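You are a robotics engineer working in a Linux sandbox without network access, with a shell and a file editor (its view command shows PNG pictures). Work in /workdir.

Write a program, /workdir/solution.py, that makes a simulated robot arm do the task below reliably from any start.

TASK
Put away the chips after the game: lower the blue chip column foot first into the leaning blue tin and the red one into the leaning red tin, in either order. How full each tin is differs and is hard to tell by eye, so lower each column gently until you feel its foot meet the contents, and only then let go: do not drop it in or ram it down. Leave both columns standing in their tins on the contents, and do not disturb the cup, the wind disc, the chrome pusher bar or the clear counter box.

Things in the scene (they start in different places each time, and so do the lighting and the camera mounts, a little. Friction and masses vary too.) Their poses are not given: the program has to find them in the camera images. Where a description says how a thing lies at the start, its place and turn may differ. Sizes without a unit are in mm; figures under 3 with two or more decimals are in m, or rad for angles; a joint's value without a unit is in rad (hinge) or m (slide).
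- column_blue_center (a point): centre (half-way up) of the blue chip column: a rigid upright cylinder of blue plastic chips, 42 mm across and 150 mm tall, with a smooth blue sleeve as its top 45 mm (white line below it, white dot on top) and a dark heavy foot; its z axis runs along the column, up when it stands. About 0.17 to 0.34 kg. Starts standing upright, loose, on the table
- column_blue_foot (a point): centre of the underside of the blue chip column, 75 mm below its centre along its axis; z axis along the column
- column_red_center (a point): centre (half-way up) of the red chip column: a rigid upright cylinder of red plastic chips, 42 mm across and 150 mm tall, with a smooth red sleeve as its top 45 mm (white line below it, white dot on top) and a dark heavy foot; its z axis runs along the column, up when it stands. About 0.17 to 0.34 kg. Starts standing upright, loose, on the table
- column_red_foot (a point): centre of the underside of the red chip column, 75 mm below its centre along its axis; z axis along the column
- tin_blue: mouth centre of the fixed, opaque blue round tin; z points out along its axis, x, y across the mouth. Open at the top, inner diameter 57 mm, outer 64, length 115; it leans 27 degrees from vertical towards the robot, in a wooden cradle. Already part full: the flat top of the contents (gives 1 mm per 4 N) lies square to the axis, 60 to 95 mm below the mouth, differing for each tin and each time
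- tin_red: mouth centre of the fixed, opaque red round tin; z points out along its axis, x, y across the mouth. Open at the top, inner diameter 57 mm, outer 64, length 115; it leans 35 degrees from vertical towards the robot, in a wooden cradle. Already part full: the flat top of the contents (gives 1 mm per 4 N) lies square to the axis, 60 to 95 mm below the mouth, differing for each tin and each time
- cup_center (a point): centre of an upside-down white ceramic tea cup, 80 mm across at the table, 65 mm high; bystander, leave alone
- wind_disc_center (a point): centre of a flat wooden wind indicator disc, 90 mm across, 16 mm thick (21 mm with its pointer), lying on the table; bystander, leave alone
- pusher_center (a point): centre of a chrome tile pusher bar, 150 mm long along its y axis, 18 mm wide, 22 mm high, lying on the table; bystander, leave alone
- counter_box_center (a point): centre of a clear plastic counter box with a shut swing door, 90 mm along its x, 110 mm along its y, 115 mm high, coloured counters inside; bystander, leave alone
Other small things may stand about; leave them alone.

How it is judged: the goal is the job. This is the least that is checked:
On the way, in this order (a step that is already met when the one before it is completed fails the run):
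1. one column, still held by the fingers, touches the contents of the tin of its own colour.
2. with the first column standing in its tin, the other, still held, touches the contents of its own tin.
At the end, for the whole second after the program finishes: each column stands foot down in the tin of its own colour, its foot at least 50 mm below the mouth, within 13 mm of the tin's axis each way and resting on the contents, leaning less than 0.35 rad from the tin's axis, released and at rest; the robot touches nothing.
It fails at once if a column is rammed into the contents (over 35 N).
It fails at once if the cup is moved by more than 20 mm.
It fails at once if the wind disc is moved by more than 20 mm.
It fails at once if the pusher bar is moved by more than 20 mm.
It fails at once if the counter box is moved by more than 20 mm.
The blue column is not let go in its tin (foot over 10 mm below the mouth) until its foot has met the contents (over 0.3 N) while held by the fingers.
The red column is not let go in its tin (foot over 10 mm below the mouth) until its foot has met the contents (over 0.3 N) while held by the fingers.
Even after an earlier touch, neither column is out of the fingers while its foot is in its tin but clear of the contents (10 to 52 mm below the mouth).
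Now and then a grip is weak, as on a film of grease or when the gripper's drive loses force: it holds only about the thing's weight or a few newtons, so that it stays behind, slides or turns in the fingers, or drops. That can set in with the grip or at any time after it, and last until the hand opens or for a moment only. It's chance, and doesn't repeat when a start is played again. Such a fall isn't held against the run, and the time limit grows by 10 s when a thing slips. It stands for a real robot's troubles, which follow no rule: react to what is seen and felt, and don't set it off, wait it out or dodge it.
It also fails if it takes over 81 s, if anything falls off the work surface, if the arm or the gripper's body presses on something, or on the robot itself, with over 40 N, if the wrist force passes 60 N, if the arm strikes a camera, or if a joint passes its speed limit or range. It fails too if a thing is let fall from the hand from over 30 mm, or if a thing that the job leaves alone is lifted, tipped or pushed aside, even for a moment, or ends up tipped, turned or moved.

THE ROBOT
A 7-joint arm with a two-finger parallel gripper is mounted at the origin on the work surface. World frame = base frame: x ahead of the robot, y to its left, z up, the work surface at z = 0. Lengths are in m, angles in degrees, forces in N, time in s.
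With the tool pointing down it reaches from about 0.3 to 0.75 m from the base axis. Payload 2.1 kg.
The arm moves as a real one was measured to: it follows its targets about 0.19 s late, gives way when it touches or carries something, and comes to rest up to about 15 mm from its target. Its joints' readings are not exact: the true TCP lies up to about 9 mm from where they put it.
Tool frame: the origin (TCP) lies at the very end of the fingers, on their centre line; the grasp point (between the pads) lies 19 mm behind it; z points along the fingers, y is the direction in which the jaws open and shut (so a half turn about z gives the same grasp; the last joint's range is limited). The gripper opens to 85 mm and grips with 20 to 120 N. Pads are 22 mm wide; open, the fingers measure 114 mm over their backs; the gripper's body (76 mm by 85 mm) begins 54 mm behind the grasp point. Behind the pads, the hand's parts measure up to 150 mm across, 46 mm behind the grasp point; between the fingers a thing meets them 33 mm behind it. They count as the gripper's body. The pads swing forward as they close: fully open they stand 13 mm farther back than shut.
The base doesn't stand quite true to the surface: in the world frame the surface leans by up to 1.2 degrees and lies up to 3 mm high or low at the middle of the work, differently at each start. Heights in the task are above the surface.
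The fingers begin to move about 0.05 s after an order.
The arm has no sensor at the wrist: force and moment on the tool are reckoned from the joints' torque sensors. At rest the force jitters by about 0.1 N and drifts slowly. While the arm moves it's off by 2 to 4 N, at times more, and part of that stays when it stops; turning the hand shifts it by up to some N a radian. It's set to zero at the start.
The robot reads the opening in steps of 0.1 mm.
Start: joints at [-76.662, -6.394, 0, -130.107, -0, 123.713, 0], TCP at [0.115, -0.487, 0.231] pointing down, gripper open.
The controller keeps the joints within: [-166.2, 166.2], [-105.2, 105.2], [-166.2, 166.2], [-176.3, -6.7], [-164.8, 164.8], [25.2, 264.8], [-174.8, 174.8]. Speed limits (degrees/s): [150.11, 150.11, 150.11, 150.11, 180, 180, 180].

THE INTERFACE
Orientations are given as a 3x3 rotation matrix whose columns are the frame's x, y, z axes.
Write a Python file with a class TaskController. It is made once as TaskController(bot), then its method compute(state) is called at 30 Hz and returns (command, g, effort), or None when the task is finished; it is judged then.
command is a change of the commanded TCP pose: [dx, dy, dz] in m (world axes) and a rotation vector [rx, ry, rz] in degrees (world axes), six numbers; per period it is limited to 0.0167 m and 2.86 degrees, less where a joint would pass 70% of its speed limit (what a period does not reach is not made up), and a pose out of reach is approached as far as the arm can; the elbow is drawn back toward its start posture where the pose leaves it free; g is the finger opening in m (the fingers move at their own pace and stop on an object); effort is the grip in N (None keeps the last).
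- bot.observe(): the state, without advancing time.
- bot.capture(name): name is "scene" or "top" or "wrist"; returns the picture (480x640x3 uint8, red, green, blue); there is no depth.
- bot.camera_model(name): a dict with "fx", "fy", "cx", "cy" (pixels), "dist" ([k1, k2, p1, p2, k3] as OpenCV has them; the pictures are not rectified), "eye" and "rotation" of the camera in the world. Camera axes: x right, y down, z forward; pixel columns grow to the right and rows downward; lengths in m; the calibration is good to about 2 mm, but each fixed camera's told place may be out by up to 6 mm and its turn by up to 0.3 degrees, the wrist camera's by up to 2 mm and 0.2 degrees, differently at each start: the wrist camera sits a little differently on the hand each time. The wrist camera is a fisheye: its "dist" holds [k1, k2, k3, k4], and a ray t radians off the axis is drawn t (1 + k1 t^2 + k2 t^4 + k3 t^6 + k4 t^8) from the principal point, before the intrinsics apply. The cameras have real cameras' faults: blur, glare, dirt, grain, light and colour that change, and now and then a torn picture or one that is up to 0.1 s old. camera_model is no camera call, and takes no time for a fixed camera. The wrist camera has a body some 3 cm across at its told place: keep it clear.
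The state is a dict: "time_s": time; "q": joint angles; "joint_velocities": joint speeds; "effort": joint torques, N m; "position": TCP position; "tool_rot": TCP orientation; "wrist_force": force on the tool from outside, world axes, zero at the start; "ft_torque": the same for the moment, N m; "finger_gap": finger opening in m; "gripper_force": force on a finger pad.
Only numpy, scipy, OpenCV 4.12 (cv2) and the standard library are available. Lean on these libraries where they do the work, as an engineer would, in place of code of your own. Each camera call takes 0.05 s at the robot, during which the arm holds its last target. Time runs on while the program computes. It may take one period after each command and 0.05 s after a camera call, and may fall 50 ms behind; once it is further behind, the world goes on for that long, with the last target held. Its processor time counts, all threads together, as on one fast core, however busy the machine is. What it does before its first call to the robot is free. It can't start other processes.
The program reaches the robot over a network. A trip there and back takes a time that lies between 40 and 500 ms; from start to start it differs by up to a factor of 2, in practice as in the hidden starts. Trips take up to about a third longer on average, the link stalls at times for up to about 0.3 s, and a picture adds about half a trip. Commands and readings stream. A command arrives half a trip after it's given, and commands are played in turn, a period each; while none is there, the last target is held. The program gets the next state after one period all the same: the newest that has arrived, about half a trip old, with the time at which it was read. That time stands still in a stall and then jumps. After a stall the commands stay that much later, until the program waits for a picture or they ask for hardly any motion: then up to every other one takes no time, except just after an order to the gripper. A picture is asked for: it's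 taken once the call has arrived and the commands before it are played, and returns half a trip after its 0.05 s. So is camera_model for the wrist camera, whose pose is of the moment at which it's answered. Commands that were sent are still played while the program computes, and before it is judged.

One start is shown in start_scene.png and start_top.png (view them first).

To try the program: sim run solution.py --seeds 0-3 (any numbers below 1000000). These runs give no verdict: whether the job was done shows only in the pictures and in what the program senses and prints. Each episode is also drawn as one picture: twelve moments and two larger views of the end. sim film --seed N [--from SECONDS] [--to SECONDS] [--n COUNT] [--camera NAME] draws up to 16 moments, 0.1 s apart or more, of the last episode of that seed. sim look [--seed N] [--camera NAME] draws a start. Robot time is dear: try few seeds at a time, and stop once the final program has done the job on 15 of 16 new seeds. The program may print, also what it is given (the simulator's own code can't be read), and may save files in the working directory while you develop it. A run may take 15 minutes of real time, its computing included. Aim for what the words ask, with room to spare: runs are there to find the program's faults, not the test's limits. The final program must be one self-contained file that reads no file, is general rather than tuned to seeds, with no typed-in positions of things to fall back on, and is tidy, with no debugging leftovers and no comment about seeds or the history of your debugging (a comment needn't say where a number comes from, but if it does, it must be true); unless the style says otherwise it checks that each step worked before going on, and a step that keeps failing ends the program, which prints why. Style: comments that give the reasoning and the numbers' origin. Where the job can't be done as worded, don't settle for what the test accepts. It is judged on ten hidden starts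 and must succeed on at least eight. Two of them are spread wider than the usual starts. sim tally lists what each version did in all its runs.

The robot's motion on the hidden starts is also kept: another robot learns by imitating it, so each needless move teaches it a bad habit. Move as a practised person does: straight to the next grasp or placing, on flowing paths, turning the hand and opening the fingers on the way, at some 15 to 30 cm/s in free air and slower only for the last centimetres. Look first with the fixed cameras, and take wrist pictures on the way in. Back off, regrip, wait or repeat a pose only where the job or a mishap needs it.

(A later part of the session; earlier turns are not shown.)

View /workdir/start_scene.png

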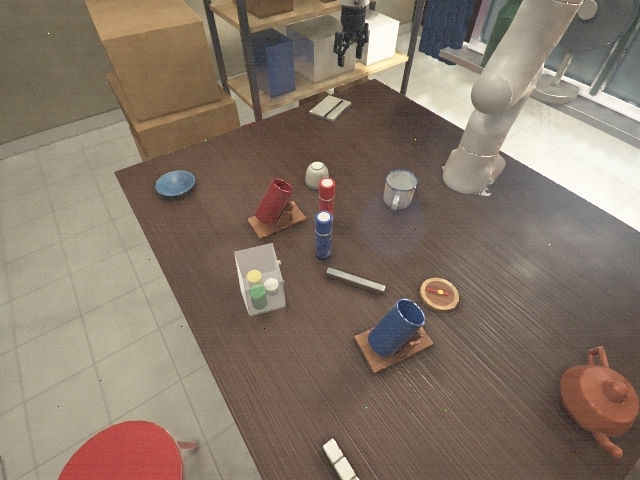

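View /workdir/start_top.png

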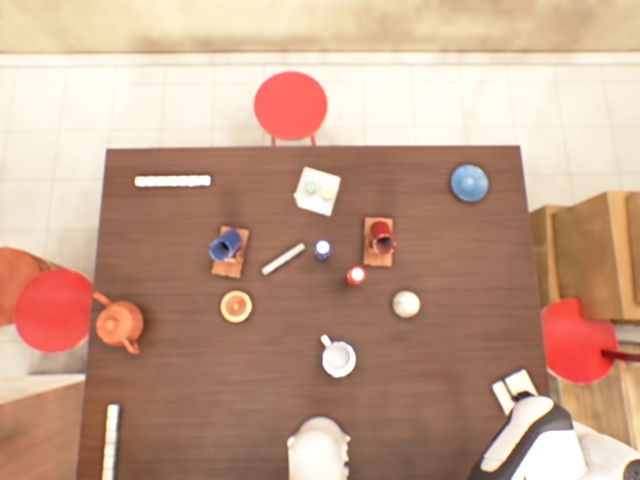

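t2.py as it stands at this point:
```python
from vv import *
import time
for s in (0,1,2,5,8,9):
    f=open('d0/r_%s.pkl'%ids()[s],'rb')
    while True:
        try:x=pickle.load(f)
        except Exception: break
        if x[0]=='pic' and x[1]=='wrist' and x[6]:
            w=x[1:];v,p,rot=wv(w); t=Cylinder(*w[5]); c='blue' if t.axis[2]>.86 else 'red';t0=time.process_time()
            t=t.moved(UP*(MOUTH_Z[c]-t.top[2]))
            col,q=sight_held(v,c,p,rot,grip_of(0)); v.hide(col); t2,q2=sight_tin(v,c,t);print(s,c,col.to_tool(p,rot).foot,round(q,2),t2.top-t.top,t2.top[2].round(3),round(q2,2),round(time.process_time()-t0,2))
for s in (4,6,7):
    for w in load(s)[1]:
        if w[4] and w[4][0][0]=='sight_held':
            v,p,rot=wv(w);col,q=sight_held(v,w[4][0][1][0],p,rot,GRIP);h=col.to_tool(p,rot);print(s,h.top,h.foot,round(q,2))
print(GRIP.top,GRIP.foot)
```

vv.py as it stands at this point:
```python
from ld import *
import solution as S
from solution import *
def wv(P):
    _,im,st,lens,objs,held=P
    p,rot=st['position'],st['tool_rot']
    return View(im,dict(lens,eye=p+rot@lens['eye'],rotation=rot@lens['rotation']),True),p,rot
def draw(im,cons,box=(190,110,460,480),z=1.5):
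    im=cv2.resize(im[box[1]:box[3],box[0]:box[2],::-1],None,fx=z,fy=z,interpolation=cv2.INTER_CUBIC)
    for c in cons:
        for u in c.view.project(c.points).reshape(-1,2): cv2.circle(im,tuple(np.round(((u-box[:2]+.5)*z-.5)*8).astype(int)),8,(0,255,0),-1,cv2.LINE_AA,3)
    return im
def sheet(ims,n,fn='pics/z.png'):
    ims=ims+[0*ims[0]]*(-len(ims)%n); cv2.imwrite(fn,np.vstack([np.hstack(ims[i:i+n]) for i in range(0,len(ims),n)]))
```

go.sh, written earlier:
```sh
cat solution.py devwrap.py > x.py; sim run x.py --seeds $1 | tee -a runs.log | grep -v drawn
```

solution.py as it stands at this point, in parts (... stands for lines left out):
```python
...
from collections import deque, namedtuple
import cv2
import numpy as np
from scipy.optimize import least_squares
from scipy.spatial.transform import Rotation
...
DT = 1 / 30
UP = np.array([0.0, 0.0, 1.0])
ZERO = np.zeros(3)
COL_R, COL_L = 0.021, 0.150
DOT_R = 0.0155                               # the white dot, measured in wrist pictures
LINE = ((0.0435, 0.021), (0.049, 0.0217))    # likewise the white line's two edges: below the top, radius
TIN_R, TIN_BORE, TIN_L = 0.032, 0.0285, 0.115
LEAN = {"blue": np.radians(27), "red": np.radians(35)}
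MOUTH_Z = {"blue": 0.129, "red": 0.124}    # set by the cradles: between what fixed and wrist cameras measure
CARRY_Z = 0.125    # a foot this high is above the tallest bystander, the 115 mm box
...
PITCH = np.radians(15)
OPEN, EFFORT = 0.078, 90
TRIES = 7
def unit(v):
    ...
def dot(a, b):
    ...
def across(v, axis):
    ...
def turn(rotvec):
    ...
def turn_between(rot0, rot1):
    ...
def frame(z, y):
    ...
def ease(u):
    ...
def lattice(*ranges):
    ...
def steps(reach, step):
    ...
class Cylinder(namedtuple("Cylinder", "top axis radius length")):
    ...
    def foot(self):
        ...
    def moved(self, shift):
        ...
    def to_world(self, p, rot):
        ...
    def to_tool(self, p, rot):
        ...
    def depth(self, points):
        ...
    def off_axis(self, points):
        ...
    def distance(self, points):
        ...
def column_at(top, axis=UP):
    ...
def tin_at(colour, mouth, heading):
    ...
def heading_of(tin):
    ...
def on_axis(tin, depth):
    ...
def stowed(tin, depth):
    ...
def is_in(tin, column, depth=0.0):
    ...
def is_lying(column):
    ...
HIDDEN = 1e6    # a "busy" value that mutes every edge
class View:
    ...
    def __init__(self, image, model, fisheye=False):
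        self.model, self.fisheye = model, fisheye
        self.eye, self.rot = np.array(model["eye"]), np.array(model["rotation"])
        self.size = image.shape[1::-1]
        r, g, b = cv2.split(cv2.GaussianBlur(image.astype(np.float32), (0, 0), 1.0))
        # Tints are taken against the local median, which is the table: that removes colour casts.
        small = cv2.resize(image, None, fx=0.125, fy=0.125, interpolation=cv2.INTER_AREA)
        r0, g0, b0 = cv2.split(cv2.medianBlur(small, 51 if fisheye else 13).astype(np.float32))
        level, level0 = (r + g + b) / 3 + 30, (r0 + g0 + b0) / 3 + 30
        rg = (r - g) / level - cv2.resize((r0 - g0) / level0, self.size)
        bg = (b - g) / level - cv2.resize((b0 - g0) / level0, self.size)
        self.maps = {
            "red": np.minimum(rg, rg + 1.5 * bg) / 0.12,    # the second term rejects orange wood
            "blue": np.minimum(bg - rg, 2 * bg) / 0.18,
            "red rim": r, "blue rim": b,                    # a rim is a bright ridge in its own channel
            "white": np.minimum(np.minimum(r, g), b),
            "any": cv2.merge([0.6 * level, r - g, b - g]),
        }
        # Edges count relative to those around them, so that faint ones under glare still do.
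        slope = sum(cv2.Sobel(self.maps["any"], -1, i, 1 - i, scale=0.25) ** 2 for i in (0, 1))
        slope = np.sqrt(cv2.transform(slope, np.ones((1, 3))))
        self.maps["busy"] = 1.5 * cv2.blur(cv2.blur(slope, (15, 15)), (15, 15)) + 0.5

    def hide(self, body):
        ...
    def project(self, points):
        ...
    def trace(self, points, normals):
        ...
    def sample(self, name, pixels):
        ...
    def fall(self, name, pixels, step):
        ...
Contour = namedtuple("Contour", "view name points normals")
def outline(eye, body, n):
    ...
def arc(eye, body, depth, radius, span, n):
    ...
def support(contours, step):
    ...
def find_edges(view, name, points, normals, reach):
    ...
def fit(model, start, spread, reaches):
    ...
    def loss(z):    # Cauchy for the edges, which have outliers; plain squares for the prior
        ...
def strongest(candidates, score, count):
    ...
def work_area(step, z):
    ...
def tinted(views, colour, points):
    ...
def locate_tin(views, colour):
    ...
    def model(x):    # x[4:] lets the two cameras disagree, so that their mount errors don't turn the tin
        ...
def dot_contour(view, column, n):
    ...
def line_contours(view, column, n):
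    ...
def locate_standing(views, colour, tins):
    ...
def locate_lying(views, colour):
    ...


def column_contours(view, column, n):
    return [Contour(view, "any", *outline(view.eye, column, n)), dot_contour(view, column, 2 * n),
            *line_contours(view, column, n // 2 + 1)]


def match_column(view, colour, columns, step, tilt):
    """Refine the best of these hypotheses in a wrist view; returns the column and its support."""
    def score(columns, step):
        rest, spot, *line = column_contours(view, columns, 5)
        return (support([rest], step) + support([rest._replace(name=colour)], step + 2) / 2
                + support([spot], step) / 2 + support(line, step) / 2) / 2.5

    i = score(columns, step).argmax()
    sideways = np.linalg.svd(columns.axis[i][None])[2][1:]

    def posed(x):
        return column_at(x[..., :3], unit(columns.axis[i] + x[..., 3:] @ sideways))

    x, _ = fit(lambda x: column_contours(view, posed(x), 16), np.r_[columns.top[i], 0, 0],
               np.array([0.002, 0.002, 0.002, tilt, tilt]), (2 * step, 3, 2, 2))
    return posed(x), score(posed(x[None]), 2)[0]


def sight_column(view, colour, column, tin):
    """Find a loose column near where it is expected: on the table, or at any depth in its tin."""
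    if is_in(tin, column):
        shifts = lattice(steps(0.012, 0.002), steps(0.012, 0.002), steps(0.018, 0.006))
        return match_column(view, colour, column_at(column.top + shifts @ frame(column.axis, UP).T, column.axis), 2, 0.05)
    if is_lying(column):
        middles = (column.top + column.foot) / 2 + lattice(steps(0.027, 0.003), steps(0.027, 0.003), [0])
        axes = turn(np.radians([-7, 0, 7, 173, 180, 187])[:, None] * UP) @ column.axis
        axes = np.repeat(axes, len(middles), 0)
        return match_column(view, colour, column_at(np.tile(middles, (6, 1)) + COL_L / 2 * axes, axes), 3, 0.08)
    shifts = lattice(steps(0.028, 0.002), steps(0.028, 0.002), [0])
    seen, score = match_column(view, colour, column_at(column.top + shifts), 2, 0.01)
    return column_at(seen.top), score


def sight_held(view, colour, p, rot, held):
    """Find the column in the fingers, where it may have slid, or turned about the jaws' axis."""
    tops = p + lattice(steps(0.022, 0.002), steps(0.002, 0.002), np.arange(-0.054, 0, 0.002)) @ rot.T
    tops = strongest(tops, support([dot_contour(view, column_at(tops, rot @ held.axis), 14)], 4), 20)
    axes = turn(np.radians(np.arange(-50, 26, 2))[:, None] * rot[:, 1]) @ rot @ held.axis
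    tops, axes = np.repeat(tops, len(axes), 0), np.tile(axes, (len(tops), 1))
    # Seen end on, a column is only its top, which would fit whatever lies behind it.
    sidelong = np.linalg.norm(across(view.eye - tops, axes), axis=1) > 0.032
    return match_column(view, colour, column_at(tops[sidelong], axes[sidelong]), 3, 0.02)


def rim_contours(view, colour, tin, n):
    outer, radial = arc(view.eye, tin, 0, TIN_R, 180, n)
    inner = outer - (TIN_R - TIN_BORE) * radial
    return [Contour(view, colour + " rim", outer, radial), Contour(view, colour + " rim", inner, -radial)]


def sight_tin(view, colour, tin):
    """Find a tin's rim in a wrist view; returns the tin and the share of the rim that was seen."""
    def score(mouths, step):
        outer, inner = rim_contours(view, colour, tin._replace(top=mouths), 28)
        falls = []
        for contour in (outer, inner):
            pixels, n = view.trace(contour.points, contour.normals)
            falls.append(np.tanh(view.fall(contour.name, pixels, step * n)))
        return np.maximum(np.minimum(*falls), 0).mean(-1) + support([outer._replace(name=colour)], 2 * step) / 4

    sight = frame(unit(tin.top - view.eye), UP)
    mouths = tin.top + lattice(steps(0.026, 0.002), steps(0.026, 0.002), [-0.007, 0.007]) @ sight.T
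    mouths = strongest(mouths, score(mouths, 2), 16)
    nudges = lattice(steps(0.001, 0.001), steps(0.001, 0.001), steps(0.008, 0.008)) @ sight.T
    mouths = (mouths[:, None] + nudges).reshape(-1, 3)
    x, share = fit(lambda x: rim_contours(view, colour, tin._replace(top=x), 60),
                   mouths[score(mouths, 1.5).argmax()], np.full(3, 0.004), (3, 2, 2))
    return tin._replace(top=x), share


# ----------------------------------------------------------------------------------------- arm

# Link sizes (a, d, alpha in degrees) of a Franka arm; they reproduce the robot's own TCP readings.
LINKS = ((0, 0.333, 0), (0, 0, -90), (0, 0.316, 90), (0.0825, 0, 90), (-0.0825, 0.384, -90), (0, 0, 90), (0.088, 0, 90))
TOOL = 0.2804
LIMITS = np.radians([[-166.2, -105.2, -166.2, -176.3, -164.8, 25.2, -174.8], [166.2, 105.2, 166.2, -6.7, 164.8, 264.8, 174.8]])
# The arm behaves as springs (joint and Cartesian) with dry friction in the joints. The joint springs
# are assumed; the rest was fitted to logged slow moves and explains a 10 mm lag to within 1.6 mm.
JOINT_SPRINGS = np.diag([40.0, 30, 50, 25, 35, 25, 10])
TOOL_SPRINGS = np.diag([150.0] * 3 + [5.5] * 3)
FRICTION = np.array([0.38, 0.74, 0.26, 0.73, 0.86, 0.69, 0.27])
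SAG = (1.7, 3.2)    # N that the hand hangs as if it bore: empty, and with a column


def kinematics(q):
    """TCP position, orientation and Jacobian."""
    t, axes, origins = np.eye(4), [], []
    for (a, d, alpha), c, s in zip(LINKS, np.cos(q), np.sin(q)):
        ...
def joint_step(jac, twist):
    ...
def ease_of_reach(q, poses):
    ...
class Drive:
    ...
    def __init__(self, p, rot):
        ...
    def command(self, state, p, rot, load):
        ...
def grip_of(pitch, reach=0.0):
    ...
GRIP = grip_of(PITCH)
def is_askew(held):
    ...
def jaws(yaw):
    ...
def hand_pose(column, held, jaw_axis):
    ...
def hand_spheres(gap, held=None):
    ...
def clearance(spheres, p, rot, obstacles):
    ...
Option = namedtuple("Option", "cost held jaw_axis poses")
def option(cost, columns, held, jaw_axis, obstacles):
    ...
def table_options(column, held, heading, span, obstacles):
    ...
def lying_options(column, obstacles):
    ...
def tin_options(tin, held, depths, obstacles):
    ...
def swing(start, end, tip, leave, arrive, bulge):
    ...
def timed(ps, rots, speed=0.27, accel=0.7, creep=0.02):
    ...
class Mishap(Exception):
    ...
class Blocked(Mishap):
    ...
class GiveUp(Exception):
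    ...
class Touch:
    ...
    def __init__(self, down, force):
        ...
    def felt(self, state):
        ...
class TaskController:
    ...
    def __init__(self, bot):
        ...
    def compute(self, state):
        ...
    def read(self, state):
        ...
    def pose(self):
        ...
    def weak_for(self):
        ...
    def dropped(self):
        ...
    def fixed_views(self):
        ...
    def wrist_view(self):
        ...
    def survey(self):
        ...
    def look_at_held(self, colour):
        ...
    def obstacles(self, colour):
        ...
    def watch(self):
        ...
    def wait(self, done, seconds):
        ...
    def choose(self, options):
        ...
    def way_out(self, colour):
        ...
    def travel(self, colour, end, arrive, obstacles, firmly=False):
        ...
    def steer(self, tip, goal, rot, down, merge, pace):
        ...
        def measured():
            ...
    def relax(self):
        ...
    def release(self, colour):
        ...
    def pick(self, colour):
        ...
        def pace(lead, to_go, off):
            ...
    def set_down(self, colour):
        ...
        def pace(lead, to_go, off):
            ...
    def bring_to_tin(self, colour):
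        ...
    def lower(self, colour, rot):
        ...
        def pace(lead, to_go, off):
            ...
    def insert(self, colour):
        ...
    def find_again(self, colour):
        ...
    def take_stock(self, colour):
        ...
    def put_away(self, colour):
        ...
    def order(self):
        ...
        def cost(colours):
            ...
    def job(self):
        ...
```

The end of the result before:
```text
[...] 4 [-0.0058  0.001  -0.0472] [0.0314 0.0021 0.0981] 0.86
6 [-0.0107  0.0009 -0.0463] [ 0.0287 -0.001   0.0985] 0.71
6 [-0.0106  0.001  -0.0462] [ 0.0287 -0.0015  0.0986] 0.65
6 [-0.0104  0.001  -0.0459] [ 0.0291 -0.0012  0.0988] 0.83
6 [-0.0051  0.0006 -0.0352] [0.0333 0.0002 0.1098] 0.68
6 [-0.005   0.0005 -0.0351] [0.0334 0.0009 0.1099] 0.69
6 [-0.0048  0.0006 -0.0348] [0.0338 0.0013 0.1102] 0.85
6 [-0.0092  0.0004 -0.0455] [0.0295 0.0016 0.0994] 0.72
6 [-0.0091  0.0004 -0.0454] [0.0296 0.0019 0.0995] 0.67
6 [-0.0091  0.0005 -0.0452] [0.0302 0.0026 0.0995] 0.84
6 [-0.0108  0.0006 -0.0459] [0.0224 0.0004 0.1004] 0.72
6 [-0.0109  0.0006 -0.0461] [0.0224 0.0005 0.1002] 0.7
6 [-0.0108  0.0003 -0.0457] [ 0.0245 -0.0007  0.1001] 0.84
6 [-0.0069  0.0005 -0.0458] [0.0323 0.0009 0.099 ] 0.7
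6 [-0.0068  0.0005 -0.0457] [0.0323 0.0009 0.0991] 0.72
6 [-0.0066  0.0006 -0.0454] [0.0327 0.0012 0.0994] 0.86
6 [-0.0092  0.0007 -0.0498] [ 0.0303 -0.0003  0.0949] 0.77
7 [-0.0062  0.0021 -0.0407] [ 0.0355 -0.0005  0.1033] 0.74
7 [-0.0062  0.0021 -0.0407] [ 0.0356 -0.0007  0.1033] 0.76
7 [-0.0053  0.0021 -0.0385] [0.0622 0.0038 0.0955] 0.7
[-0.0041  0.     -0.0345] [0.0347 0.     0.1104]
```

```bash
cd /workdir; cat > edl.py <<'E'
s=open('solution.py').read()
def rep(a,b):
    global s
    assert s.count(a)==1,(a,s.count(a)); s=s.replace(a,b)
def between(a,b,new):
    global s
    i=s.index(a); j=s.index(b,i) if b else len(s); s=s[:i]+new+s[j:]
def save(): open('solution.py','w').write(s)
E
cat > ed.py <<'E'
exec(open('edl.py').read())
rep('''            "red rim": r, "blue rim": b,                    # a rim is a bright ridge in its own channel''',
'''            "red rim": 0.7 * r + 0.3 * (g + b),             # a rim is a bright ridge; glare can fill the red channel
            "blue rim": b,''')
rep("[150.0] * 3 + [5.5] * 3","[149.0] * 3 + [4.5] * 3");rep("[0.38, 0.74, 0.26, 0.73, 0.86, 0.69, 0.27]","[0.39, 0.80, 0.28, 0.72, 0.78, 0.65, 0.24]");rep("(1.7, 3.2)","(1.9, 2.9)")
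rep("a 10 mm lag to within 1.6 mm","a 10 mm lag to within 2 to 3 mm")
rep("def match_column(view, colour, columns, step, tilt):","def match_column(view, colour, columns, step, tilt, handicap=0.0):")
rep("i = score(columns, step).argmax()","i = (score(columns, step) - handicap).argmax()")
between("    sidelong =","\n\ndef rim_con",'''    sidelong = np.linalg.norm(across(view.eye - tops, axes), axis=1) > 0.032
    tops, axes = tops[sidelong], axes[sidelong]
    turned = np.linalg.norm(axes - rot @ held.axis, axis=1)    # a turn is rare, so it has to fit clearly better
    return match_column(view, colour, column_at(tops, axes), 3, 0.02, np.clip(turned - 0.05, 0, 0.12))
''')
between("    mouths = strongest(mouths, score(mouths, 2), 16)","\n\n# ---",'''    mouths = strongest(mouths, score(mouths, 2), 16)
    nudges = lattice(steps(0.001, 0.001), steps(0.001, 0.001), [0]) @ sight.T
    mouths = (mouths[:, None] + nudges).reshape(-1, 3)
    fits = []
    for farther in (-0.009, 0, 0.009):    # distance shows only in the rim's size, so several are tried
        starts = mouths + farther * unit(mouths - view.eye)
        fits.append(fit(lambda x: rim_contours(view, colour, tin._replace(top=x), 60),
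                        starts[score(starts, 1.5).argmax()], np.full(3, 0.004), (3, 2)))
    mouth, share = max(fits, key=lambda f: f[1])
    return tin._replace(top=mouth), share
''')
save()
E
python3 ed.py; python3 t2.py | cut -c1-100 | sed -n '1,12p;36,44p'
```

```text
0 red [0.0064 0.0014 0.1151] 0.77 [0.0017 0.0063 0.0017] 0.126 0.42 0.06
0 blue [ 0.008  -0.0012  0.1206] 0.78 [-0.0016 -0.0033  0.0102] 0.139 0.39 0.06
1 blue [-0.0036 -0.0007  0.1067] 0.73 [ 0.0016  0.0041 -0.0013] 0.128 0.55 0.06
1 red [-0.0043  0.0004  0.1057] 0.76 [ 0.0042  0.0025 -0.001 ] 0.123 0.38 0.06
2 blue [-0.002   0.001   0.1111] 0.87 [0.008  0.0124 0.0065] 0.135 0.53 0.06
2 red [ 0.0021 -0.0019  0.1116] 0.86 [-0.0094  0.0112  0.0076] 0.132 0.38 0.06
5 blue [-0.0052  0.      0.1085] 0.86 [-0.0083 -0.0057 -0.0047] 0.124 0.51 0.05
5 red [ 0.002  -0.0022  0.1087] 0.88 [0.0049 0.0022 0.0071] 0.131 0.42 0.05
8 red [0.0003 0.0005 0.1108] 0.85 [0.0102 0.0282 0.0025] 0.127 0.44 0.05
8 blue [0.0021 0.0007 0.1053] 0.69 [0.0131 0.01   0.0032] 0.132 0.4 0.05
9 blue [-0.001   0.0004  0.1084] 0.83 [0.0013 0.0039 0.0018] 0.131 0.56 0.05
9 red [-0.0003  0.0008  0.1091] 0.83 [-0.0105  0.0014 -0.0015] 0.123 0.5 0.05
6 [-0.0066  0.0006 -0.0454] [0.0327 0.0012 0.0994] 0.86
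6 [-0.0092  0.0007 -0.0498] [ 0.0303 -0.0003  0.0949] 0.77
7 [-0.0062  0.0021 -0.0407] [ 0.0355 -0.0005  0.1033] 0.74
7 [-0.0062  0.0021 -0.0407] [ 0.0356 -0.0007  0.1033] 0.76
7 [-0.0079  0.0016 -0.0434] [0.0136 0.0036 0.105 ] 0.53
[-0.0041  0.     -0.0345] [0.0347 0.     0.1104]
```

```bash
cd /workdir; cat > z.py <<'E'
from vv import *
w=[p for p in load(7)[1] if p[0]=='wrist'][3];v,p,rot=wv(w)
ims=[]
top=p+rot@[-0.0062,0.0021,-0.0407]
for a in range(-12,9,2):
    c=column_at(top,turn(np.radians(a)*rot[:,1])@rot@GRIP.axis);cs=column_at(c.top[None],c.axis[None])
    rest,spot,*line=column_contours(v,cs,5)
    print(a,c.to_tool(p,rot).foot,support([rest],3),support([rest._replace(name='red')],5),support([spot],3),support(line,3),support(line,1.5))
    if a in(-8,0,2): ims.append(draw(w[1],column_contours(v,c,5),(215,200,425,480),2.5))
sheet(ims,3)
E
python3 z.py
```

View /workdir/pics/z.png

```text
-12 [0.0017 0.0021 0.1091] [0.4557] [0.2328] [0.741] [-0.3602] [-0.3336]
-10 [0.0069 0.0021 0.1087] [0.5582] [0.3297] [0.8862] [-0.1546] [-0.0993]
-8 [0.0121 0.0021 0.1082] [0.4848] [0.3908] [0.9776] [0.3119] [0.3584]
-6 [0.0173 0.0021 0.1075] [0.6438] [0.3776] [0.9975] [0.0482] [-0.032]
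-4 [0.0224 0.0021 0.1065] [0.5583] [0.3742] [0.9995] [-0.5128] [-0.439]
-2 [0.0275 0.0021 0.1055] [0.5038] [0.2561] [0.9998] [-0.0114] [-0.0934]
0 [0.0326 0.0021 0.1042] [0.448] [0.0562] [0.9998] [0.4452] [0.416]
2 [0.0377 0.0021 0.1027] [0.3462] [-0.0667] [0.9999] [0.2176] [0.0744]
4 [0.0426 0.0021 0.1011] [0.2293] [0.2596] [0.9999] [0.0563] [0.0433]
6 [0.0476 0.0021 0.0993] [0.4863] [0.5219] [0.9998] [-0.0783] [-0.0626]
8 [0.0524 0.0021 0.0974] [0.7418] [0.7768] [0.9996] [-0.0059] [0.0027]
```

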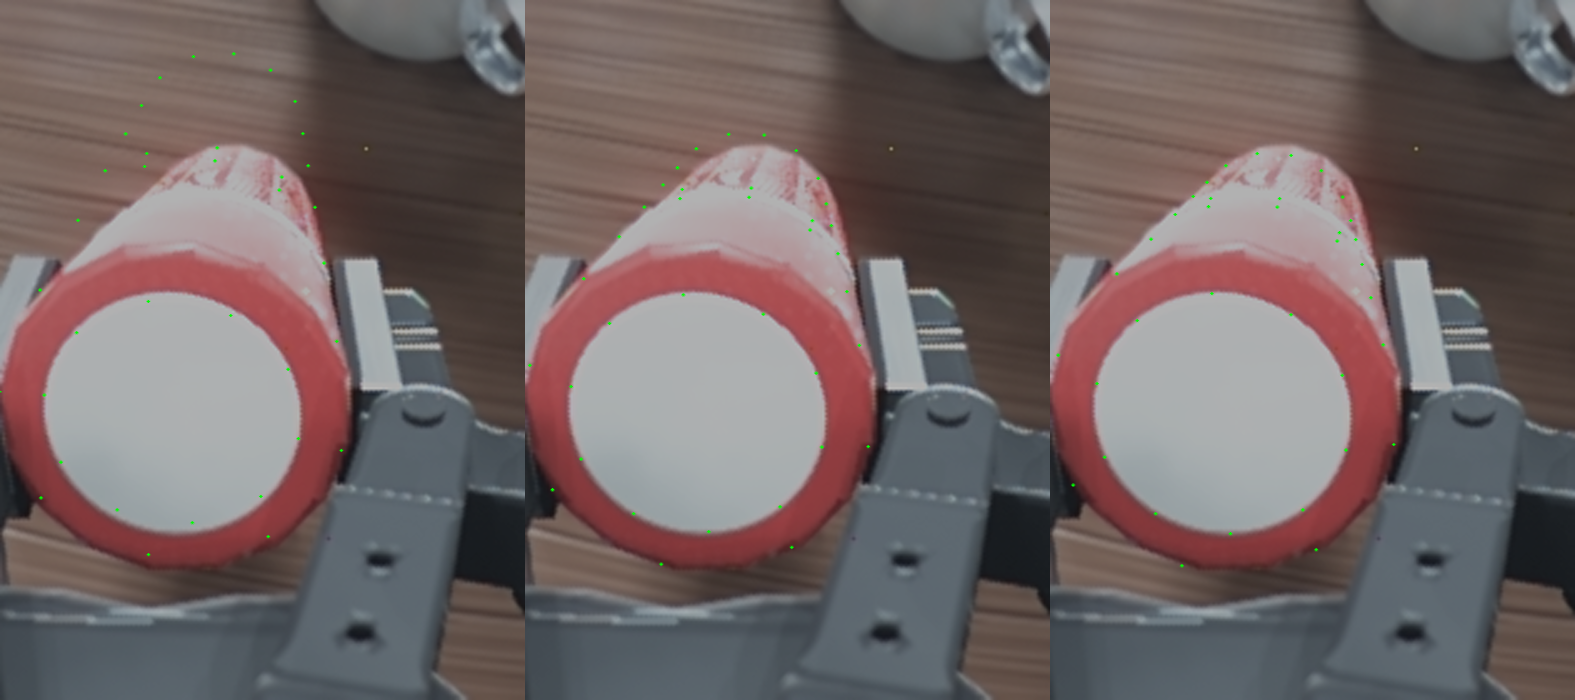

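```bash
cd /workdir; cat > ed.py <<'E'
exec(open('edl.py').read())
rep("def match_column(view, colour, columns, step, tilt, handicap=0.0):","def match_column(view, colour, columns, step, tilt):")
rep("i = (score(columns, step) - handicap).argmax()","i = score(columns, step).argmax()")
rep('''returns the column and its support."""
    def score(columns''','''tilt is how far its axis may give.

    Returns the column, its support, and the share of its contours that lie on edges."""
    def score(columns''')
rep('hypotheses in a wrist view; tilt','hypotheses in a wrist view; tilt')
rep("    x, _ = fit(lambda x: column_contours","    x, share = fit(lambda x: column_contours")
rep("               np.array([0.002, 0.002, 0.002, tilt","                   np.array([0.002, 0.002, 0.002, tilt")
rep("return posed(x), score(posed(x[None]), 2)[0]","return posed(x), score(posed(x[None]), 2)[0], share")
rep("        return match_column(view, colour, column_at(column.top + shifts @ frame(column.axis, UP).T, column.axis), 2, 0.05)","        columns = column_at(column.top + shifts @ frame(column.axis, UP).T, column.axis)\n        return match_column(view, colour, columns, 2, 0.05)[:2]")
rep("COL_L / 2 * axes, axes), 3, 0.08)","COL_L / 2 * axes, axes), 3, 0.08)[:2]")
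rep("seen, score = match_column","seen, score, _ = match_column")
between("    axes = turn(np.radians(np.arange(-50, 26, 2))","\n\ndef rim_con",'''    matches = []
    for turns in (np.arange(-4, 5), np.r_[-50:-5:1.5, 6:26:1.5]):
        axes = turn(np.radians(turns)[:, None] * rot[:, 1]) @ rot @ held.axis
        ends, axes = np.repeat(tops, len(axes), 0), np.tile(axes, (len(tops), 1))
        # Seen end on, a column is only its top, which would fit whatever lies behind it.
        sidelong = np.linalg.norm(across(view.eye - ends, axes), axis=1) > 0.035
        if sidelong.any():
            matches.append(match_column(view, colour, column_at(ends[sidelong], axes[sidelong]), 3, 0.02))
    merit = [score + share for _, score, share in matches]
    return matches[-1 if merit[-1] > merit[0] + 0.1 else 0][:2]    # a turn is rare, so it must fit clearly better
''')
rep("(rot @ held.axis), 14)], 4), 20)".replace("(rot @ held.axis)","rot @ held.axis)"),"rot @ held.axis), 14)], 4), 16)")
save()
E
python3 ed.py; python3 t2.py | cut -c1-100 | sed -n '1,44p' | awk 'NR%3==0 || NR>36';  sh go.sh 4-7
```

```text
1 blue [-0.0036 -0.0007  0.1067] 0.73 [ 0.0016  0.0041 -0.0013] 0.128 0.55 0.06
2 red [ 0.0019 -0.0019  0.1119] 0.86 [-0.0095  0.0112  0.0077] 0.132 0.38 0.07
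8 red [0.0003 0.0005 0.1108] 0.85 [0.0102 0.0282 0.0025] 0.127 0.44 0.07
9 red [-0.0004  0.0008  0.1092] 0.83 [-0.0105  0.0014 -0.0015] 0.123 0.5 0.06
4 [-0.0075  0.0015 -0.0452] [0.0316 0.     0.0996] 0.82
4 [-0.0058  0.001  -0.0472] [0.0315 0.0021 0.0981] 0.86
4 [-0.0058  0.001  -0.0472] [0.0315 0.0021 0.0981] 0.86
6 [-0.0104  0.001  -0.0459] [ 0.0291 -0.0012  0.0988] 0.83
6 [-0.0048  0.0006 -0.0348] [0.0338 0.0013 0.1102] 0.85
6 [-0.0091  0.0005 -0.0452] [0.0302 0.0026 0.0995] 0.84
6 [-0.0108  0.0003 -0.0457] [ 0.0245 -0.0007  0.1001] 0.84
6 [-0.0066  0.0006 -0.0454] [0.0327 0.0012 0.0994] 0.86
6 [-0.0092  0.0007 -0.0498] [ 0.0303 -0.0003  0.0949] 0.77
7 [-0.0062  0.0021 -0.0407] [ 0.0355 -0.0005  0.1033] 0.74
7 [-0.0062  0.0021 -0.0407] [ 0.0356 -0.0007  0.1033] 0.76
7 [-0.0075  0.0017 -0.0429] [0.0173 0.0028 0.105 ] 0.44
[-0.0041  0.     -0.0345] [0.0347 0.     0.1104]
seed 4: ran (24.62 s, 0.41 s of it while the program computed)
  peaks (forces smoothed over 0.04 s; joint_speed as a share of its limit): {'wrist_N': 7.33, 'joint_speed': 0.23}
  printed:
    id 879114
    DBG survey [1.   0.97 0.85 0.62]
    DBG choose 1 3.02 0.0
    DBG col blue 3.4 [ 0.0109 -0.0076 -0.0019] [0. 0. 1.] 0.87
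    DBG grip [ 0.0007 -0.0015 -0.0003] 0.040446 90
    DBG choose 1 2.76 0.0
    DBG held 8.3 [-0.0057  0.0014 -0.0395] [ 0.0331 -0.0008  0.1054] 0.81
    DBG tin blue [ 0.0172 -0.0028  0.0079] 0.45 [ 0.046 -0.004  0.161]
    DBG touch 12.2 0.08 0.0972 0.0027
    DBG choose 1 2.84 0.0
    DBG col red 14.6 [ 0.0181  0.001  -0.0005] [0. 0. 1.] 0.5
    DBG grip [ 0.0006 -0.0001 -0.0019] 0.040698 73
    DBG choose 1 1.3 0.0
    DBG held 19.0 [-0.0037  0.0013 -0.0369] [0.0355 0.0003 0.1079] 0.77
    DBG tin red [ 0.0136 -0.0131  0.002 ] 0.45 [0.051 0.009 0.169]
    DBG touch 22.0 0.0584 0.0706 0.0003
seed 5: ran (24.52 s, 0.38 s of it while the program computed)
  peaks (forces smoothed over 0.04 s; joint_speed as a share of its limit): {'wrist_N': 5.2, 'joint_speed': 0.28}
  printed:
    id 860878
    DBG survey [1.   0.97 0.73 0.54]
    DBG choose 1 2.29 0.0
    DBG col blue 4.0 [ 0.0105 -0.001  -0.0043] [0. 0. 1.] 0.92
    DBG grip [ 0.0004  0.0001 -0.0009] 0.040446 90
    DBG choose 1 2.93 0.0
    DBG held 8.2 [-0.0033  0.0005 -0.0352] [ 0.0335 -0.0004  0.1102] 0.83
    DBG tin blue [ 0.0049 -0.0102 -0.0034] 0.49 [0.034 0.006 0.169]
    DBG touch 11.3 0.0623 0.0741 0.0002
    DBG choose 1 2.7 0.0
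    DBG col red 13.7 [ 0.008  -0.0014 -0.0082] [0. 0. 1.] 0.71
    DBG grip [ 0.0007 -0.0001  0.0009] 0.040446 90
    DBG choose 1 2.27 0.0
    DBG held 18.6 [-0.0049  0.0009 -0.0366] [ 0.0349 -0.0022  0.108 ] 0.82
    DBG tin red [0.0129 0.0028 0.0059] 0.62 [ 0.041 -0.012  0.164]
    DBG touch 21.8 0.0703 0.083 0.0007
seed 6: ran (32.35 s, 0.46 s of it while the program computed)
  peaks (forces smoothed over 0.04 s; joint_speed as a share of its limit): {'wrist_N': 7.96, 'joint_speed': 0.36}
  printed:
    id 866632
    DBG survey [0.98 0.86 0.92 0.55]
    DBG choose 1 2.66 0.59
    DBG col blue 4.0 [ 0.0068 -0.0074 -0.0021] [0. 0. 1.] 0.83
    DBG grip [-0.0006 -0.0008 -0.0004] 0.04032 90
    DBG choose 1 2.65 0.0
    DBG held 7.6 [-0.0087  0.0008 -0.0382] [ 0.0302 -0.0013  0.1067] 0.66
    DBG tin blue [ 0.014  -0.0042  0.0047] 0.48 [0.045 0.004 0.163]
    DBG touch 11.8 0.0894 0.1031 0.0003
    DBG choose 1 2.99 0.0
    DBG col red 14.4 [ 0.0174  0.0037 -0.0009] [0. 0. 1.] 0.71
    DBG grip [ 0.0012  0.0014 -0.0007] 0.040698 73
    DBG choose 1 1.33 0.0
    16.8 s, red column: the grip has gone weak.
    DBG held 17.2 [-0.0036  0.0005 -0.0387] [0.0349 0.0021 0.1063] 0.78
    DBG choose 1 3.16 0.0
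    DBG held 18.8 [-0.0034  0.0006 -0.0385] [0.0351 0.0022 0.1065] 0.76
    DBG choose 1 3.27 0.0
    DBG col red 22.1 [ 0.0016  0.0026 -0.0011] [0. 0. 1.] 0.69
    DBG grip [-0.0005 -0.0008 -0.    ] 0.040446 90
    DBG choose 1 1.34 0.0
    DBG held 25.5 [-0.0054  0.0007 -0.04  ] [ 0.0333 -0.0011  0.1049] 0.63
    DBG tin red [ 0.0107 -0.0069  0.0037] 0.54 [0.042 0.002 0.169]
    DBG touch 29.6 0.0907 0.105 0.0013
seed 7: ran (25.39 s, 0.44 s of it while the program computed)
  peaks (forces smoothed over 0.04 s; joint_speed as a share of its limit): {'wrist_N': 13.39, 'joint_speed': 0.36}
  printed:
    id 841726
    DBG survey [0.99 0.86 0.9  0.45]
    DBG choose 1 3.06 0.0
    DBG col red 3.8 [ 0.017  -0.0045 -0.0024] [0. 0. 1.] 0.61
    DBG grip [-0.0009 -0.0003 -0.0009] 0.040446 91
    DBG choose 1 1.79 0.0
    DBG held 8.0 [-0.0029  0.0021 -0.0347] [ 0.0383 -0.0004  0.1095] 0.77
    DBG tin red [0.0158 0.0004 0.0115] 0.41 [0.046 0.002 0.162]
    DBG touch 12.3 0.0875 0.1105 0.0009
    DBG choose 1 2.74 0.0
    DBG col blue 15.1 [ 0.0116 -0.0059 -0.0039] [0. 0. 1.] 0.81
    DBG grip [ 0.0006  0.0001 -0.0024] 0.040572 90
    DBG choose 1 2.22 0.0
    DBG held 19.0 [-0.0069  0.0022 -0.0434] [ 0.0356 -0.0013  0.1004] 0.84
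    DBG tin blue [ 0.0113 -0.0086  0.0014] 0.57 [0.041 0.007 0.168]
    DBG touch 22.7 0.0774 0.0894 0.0005
4 run
```

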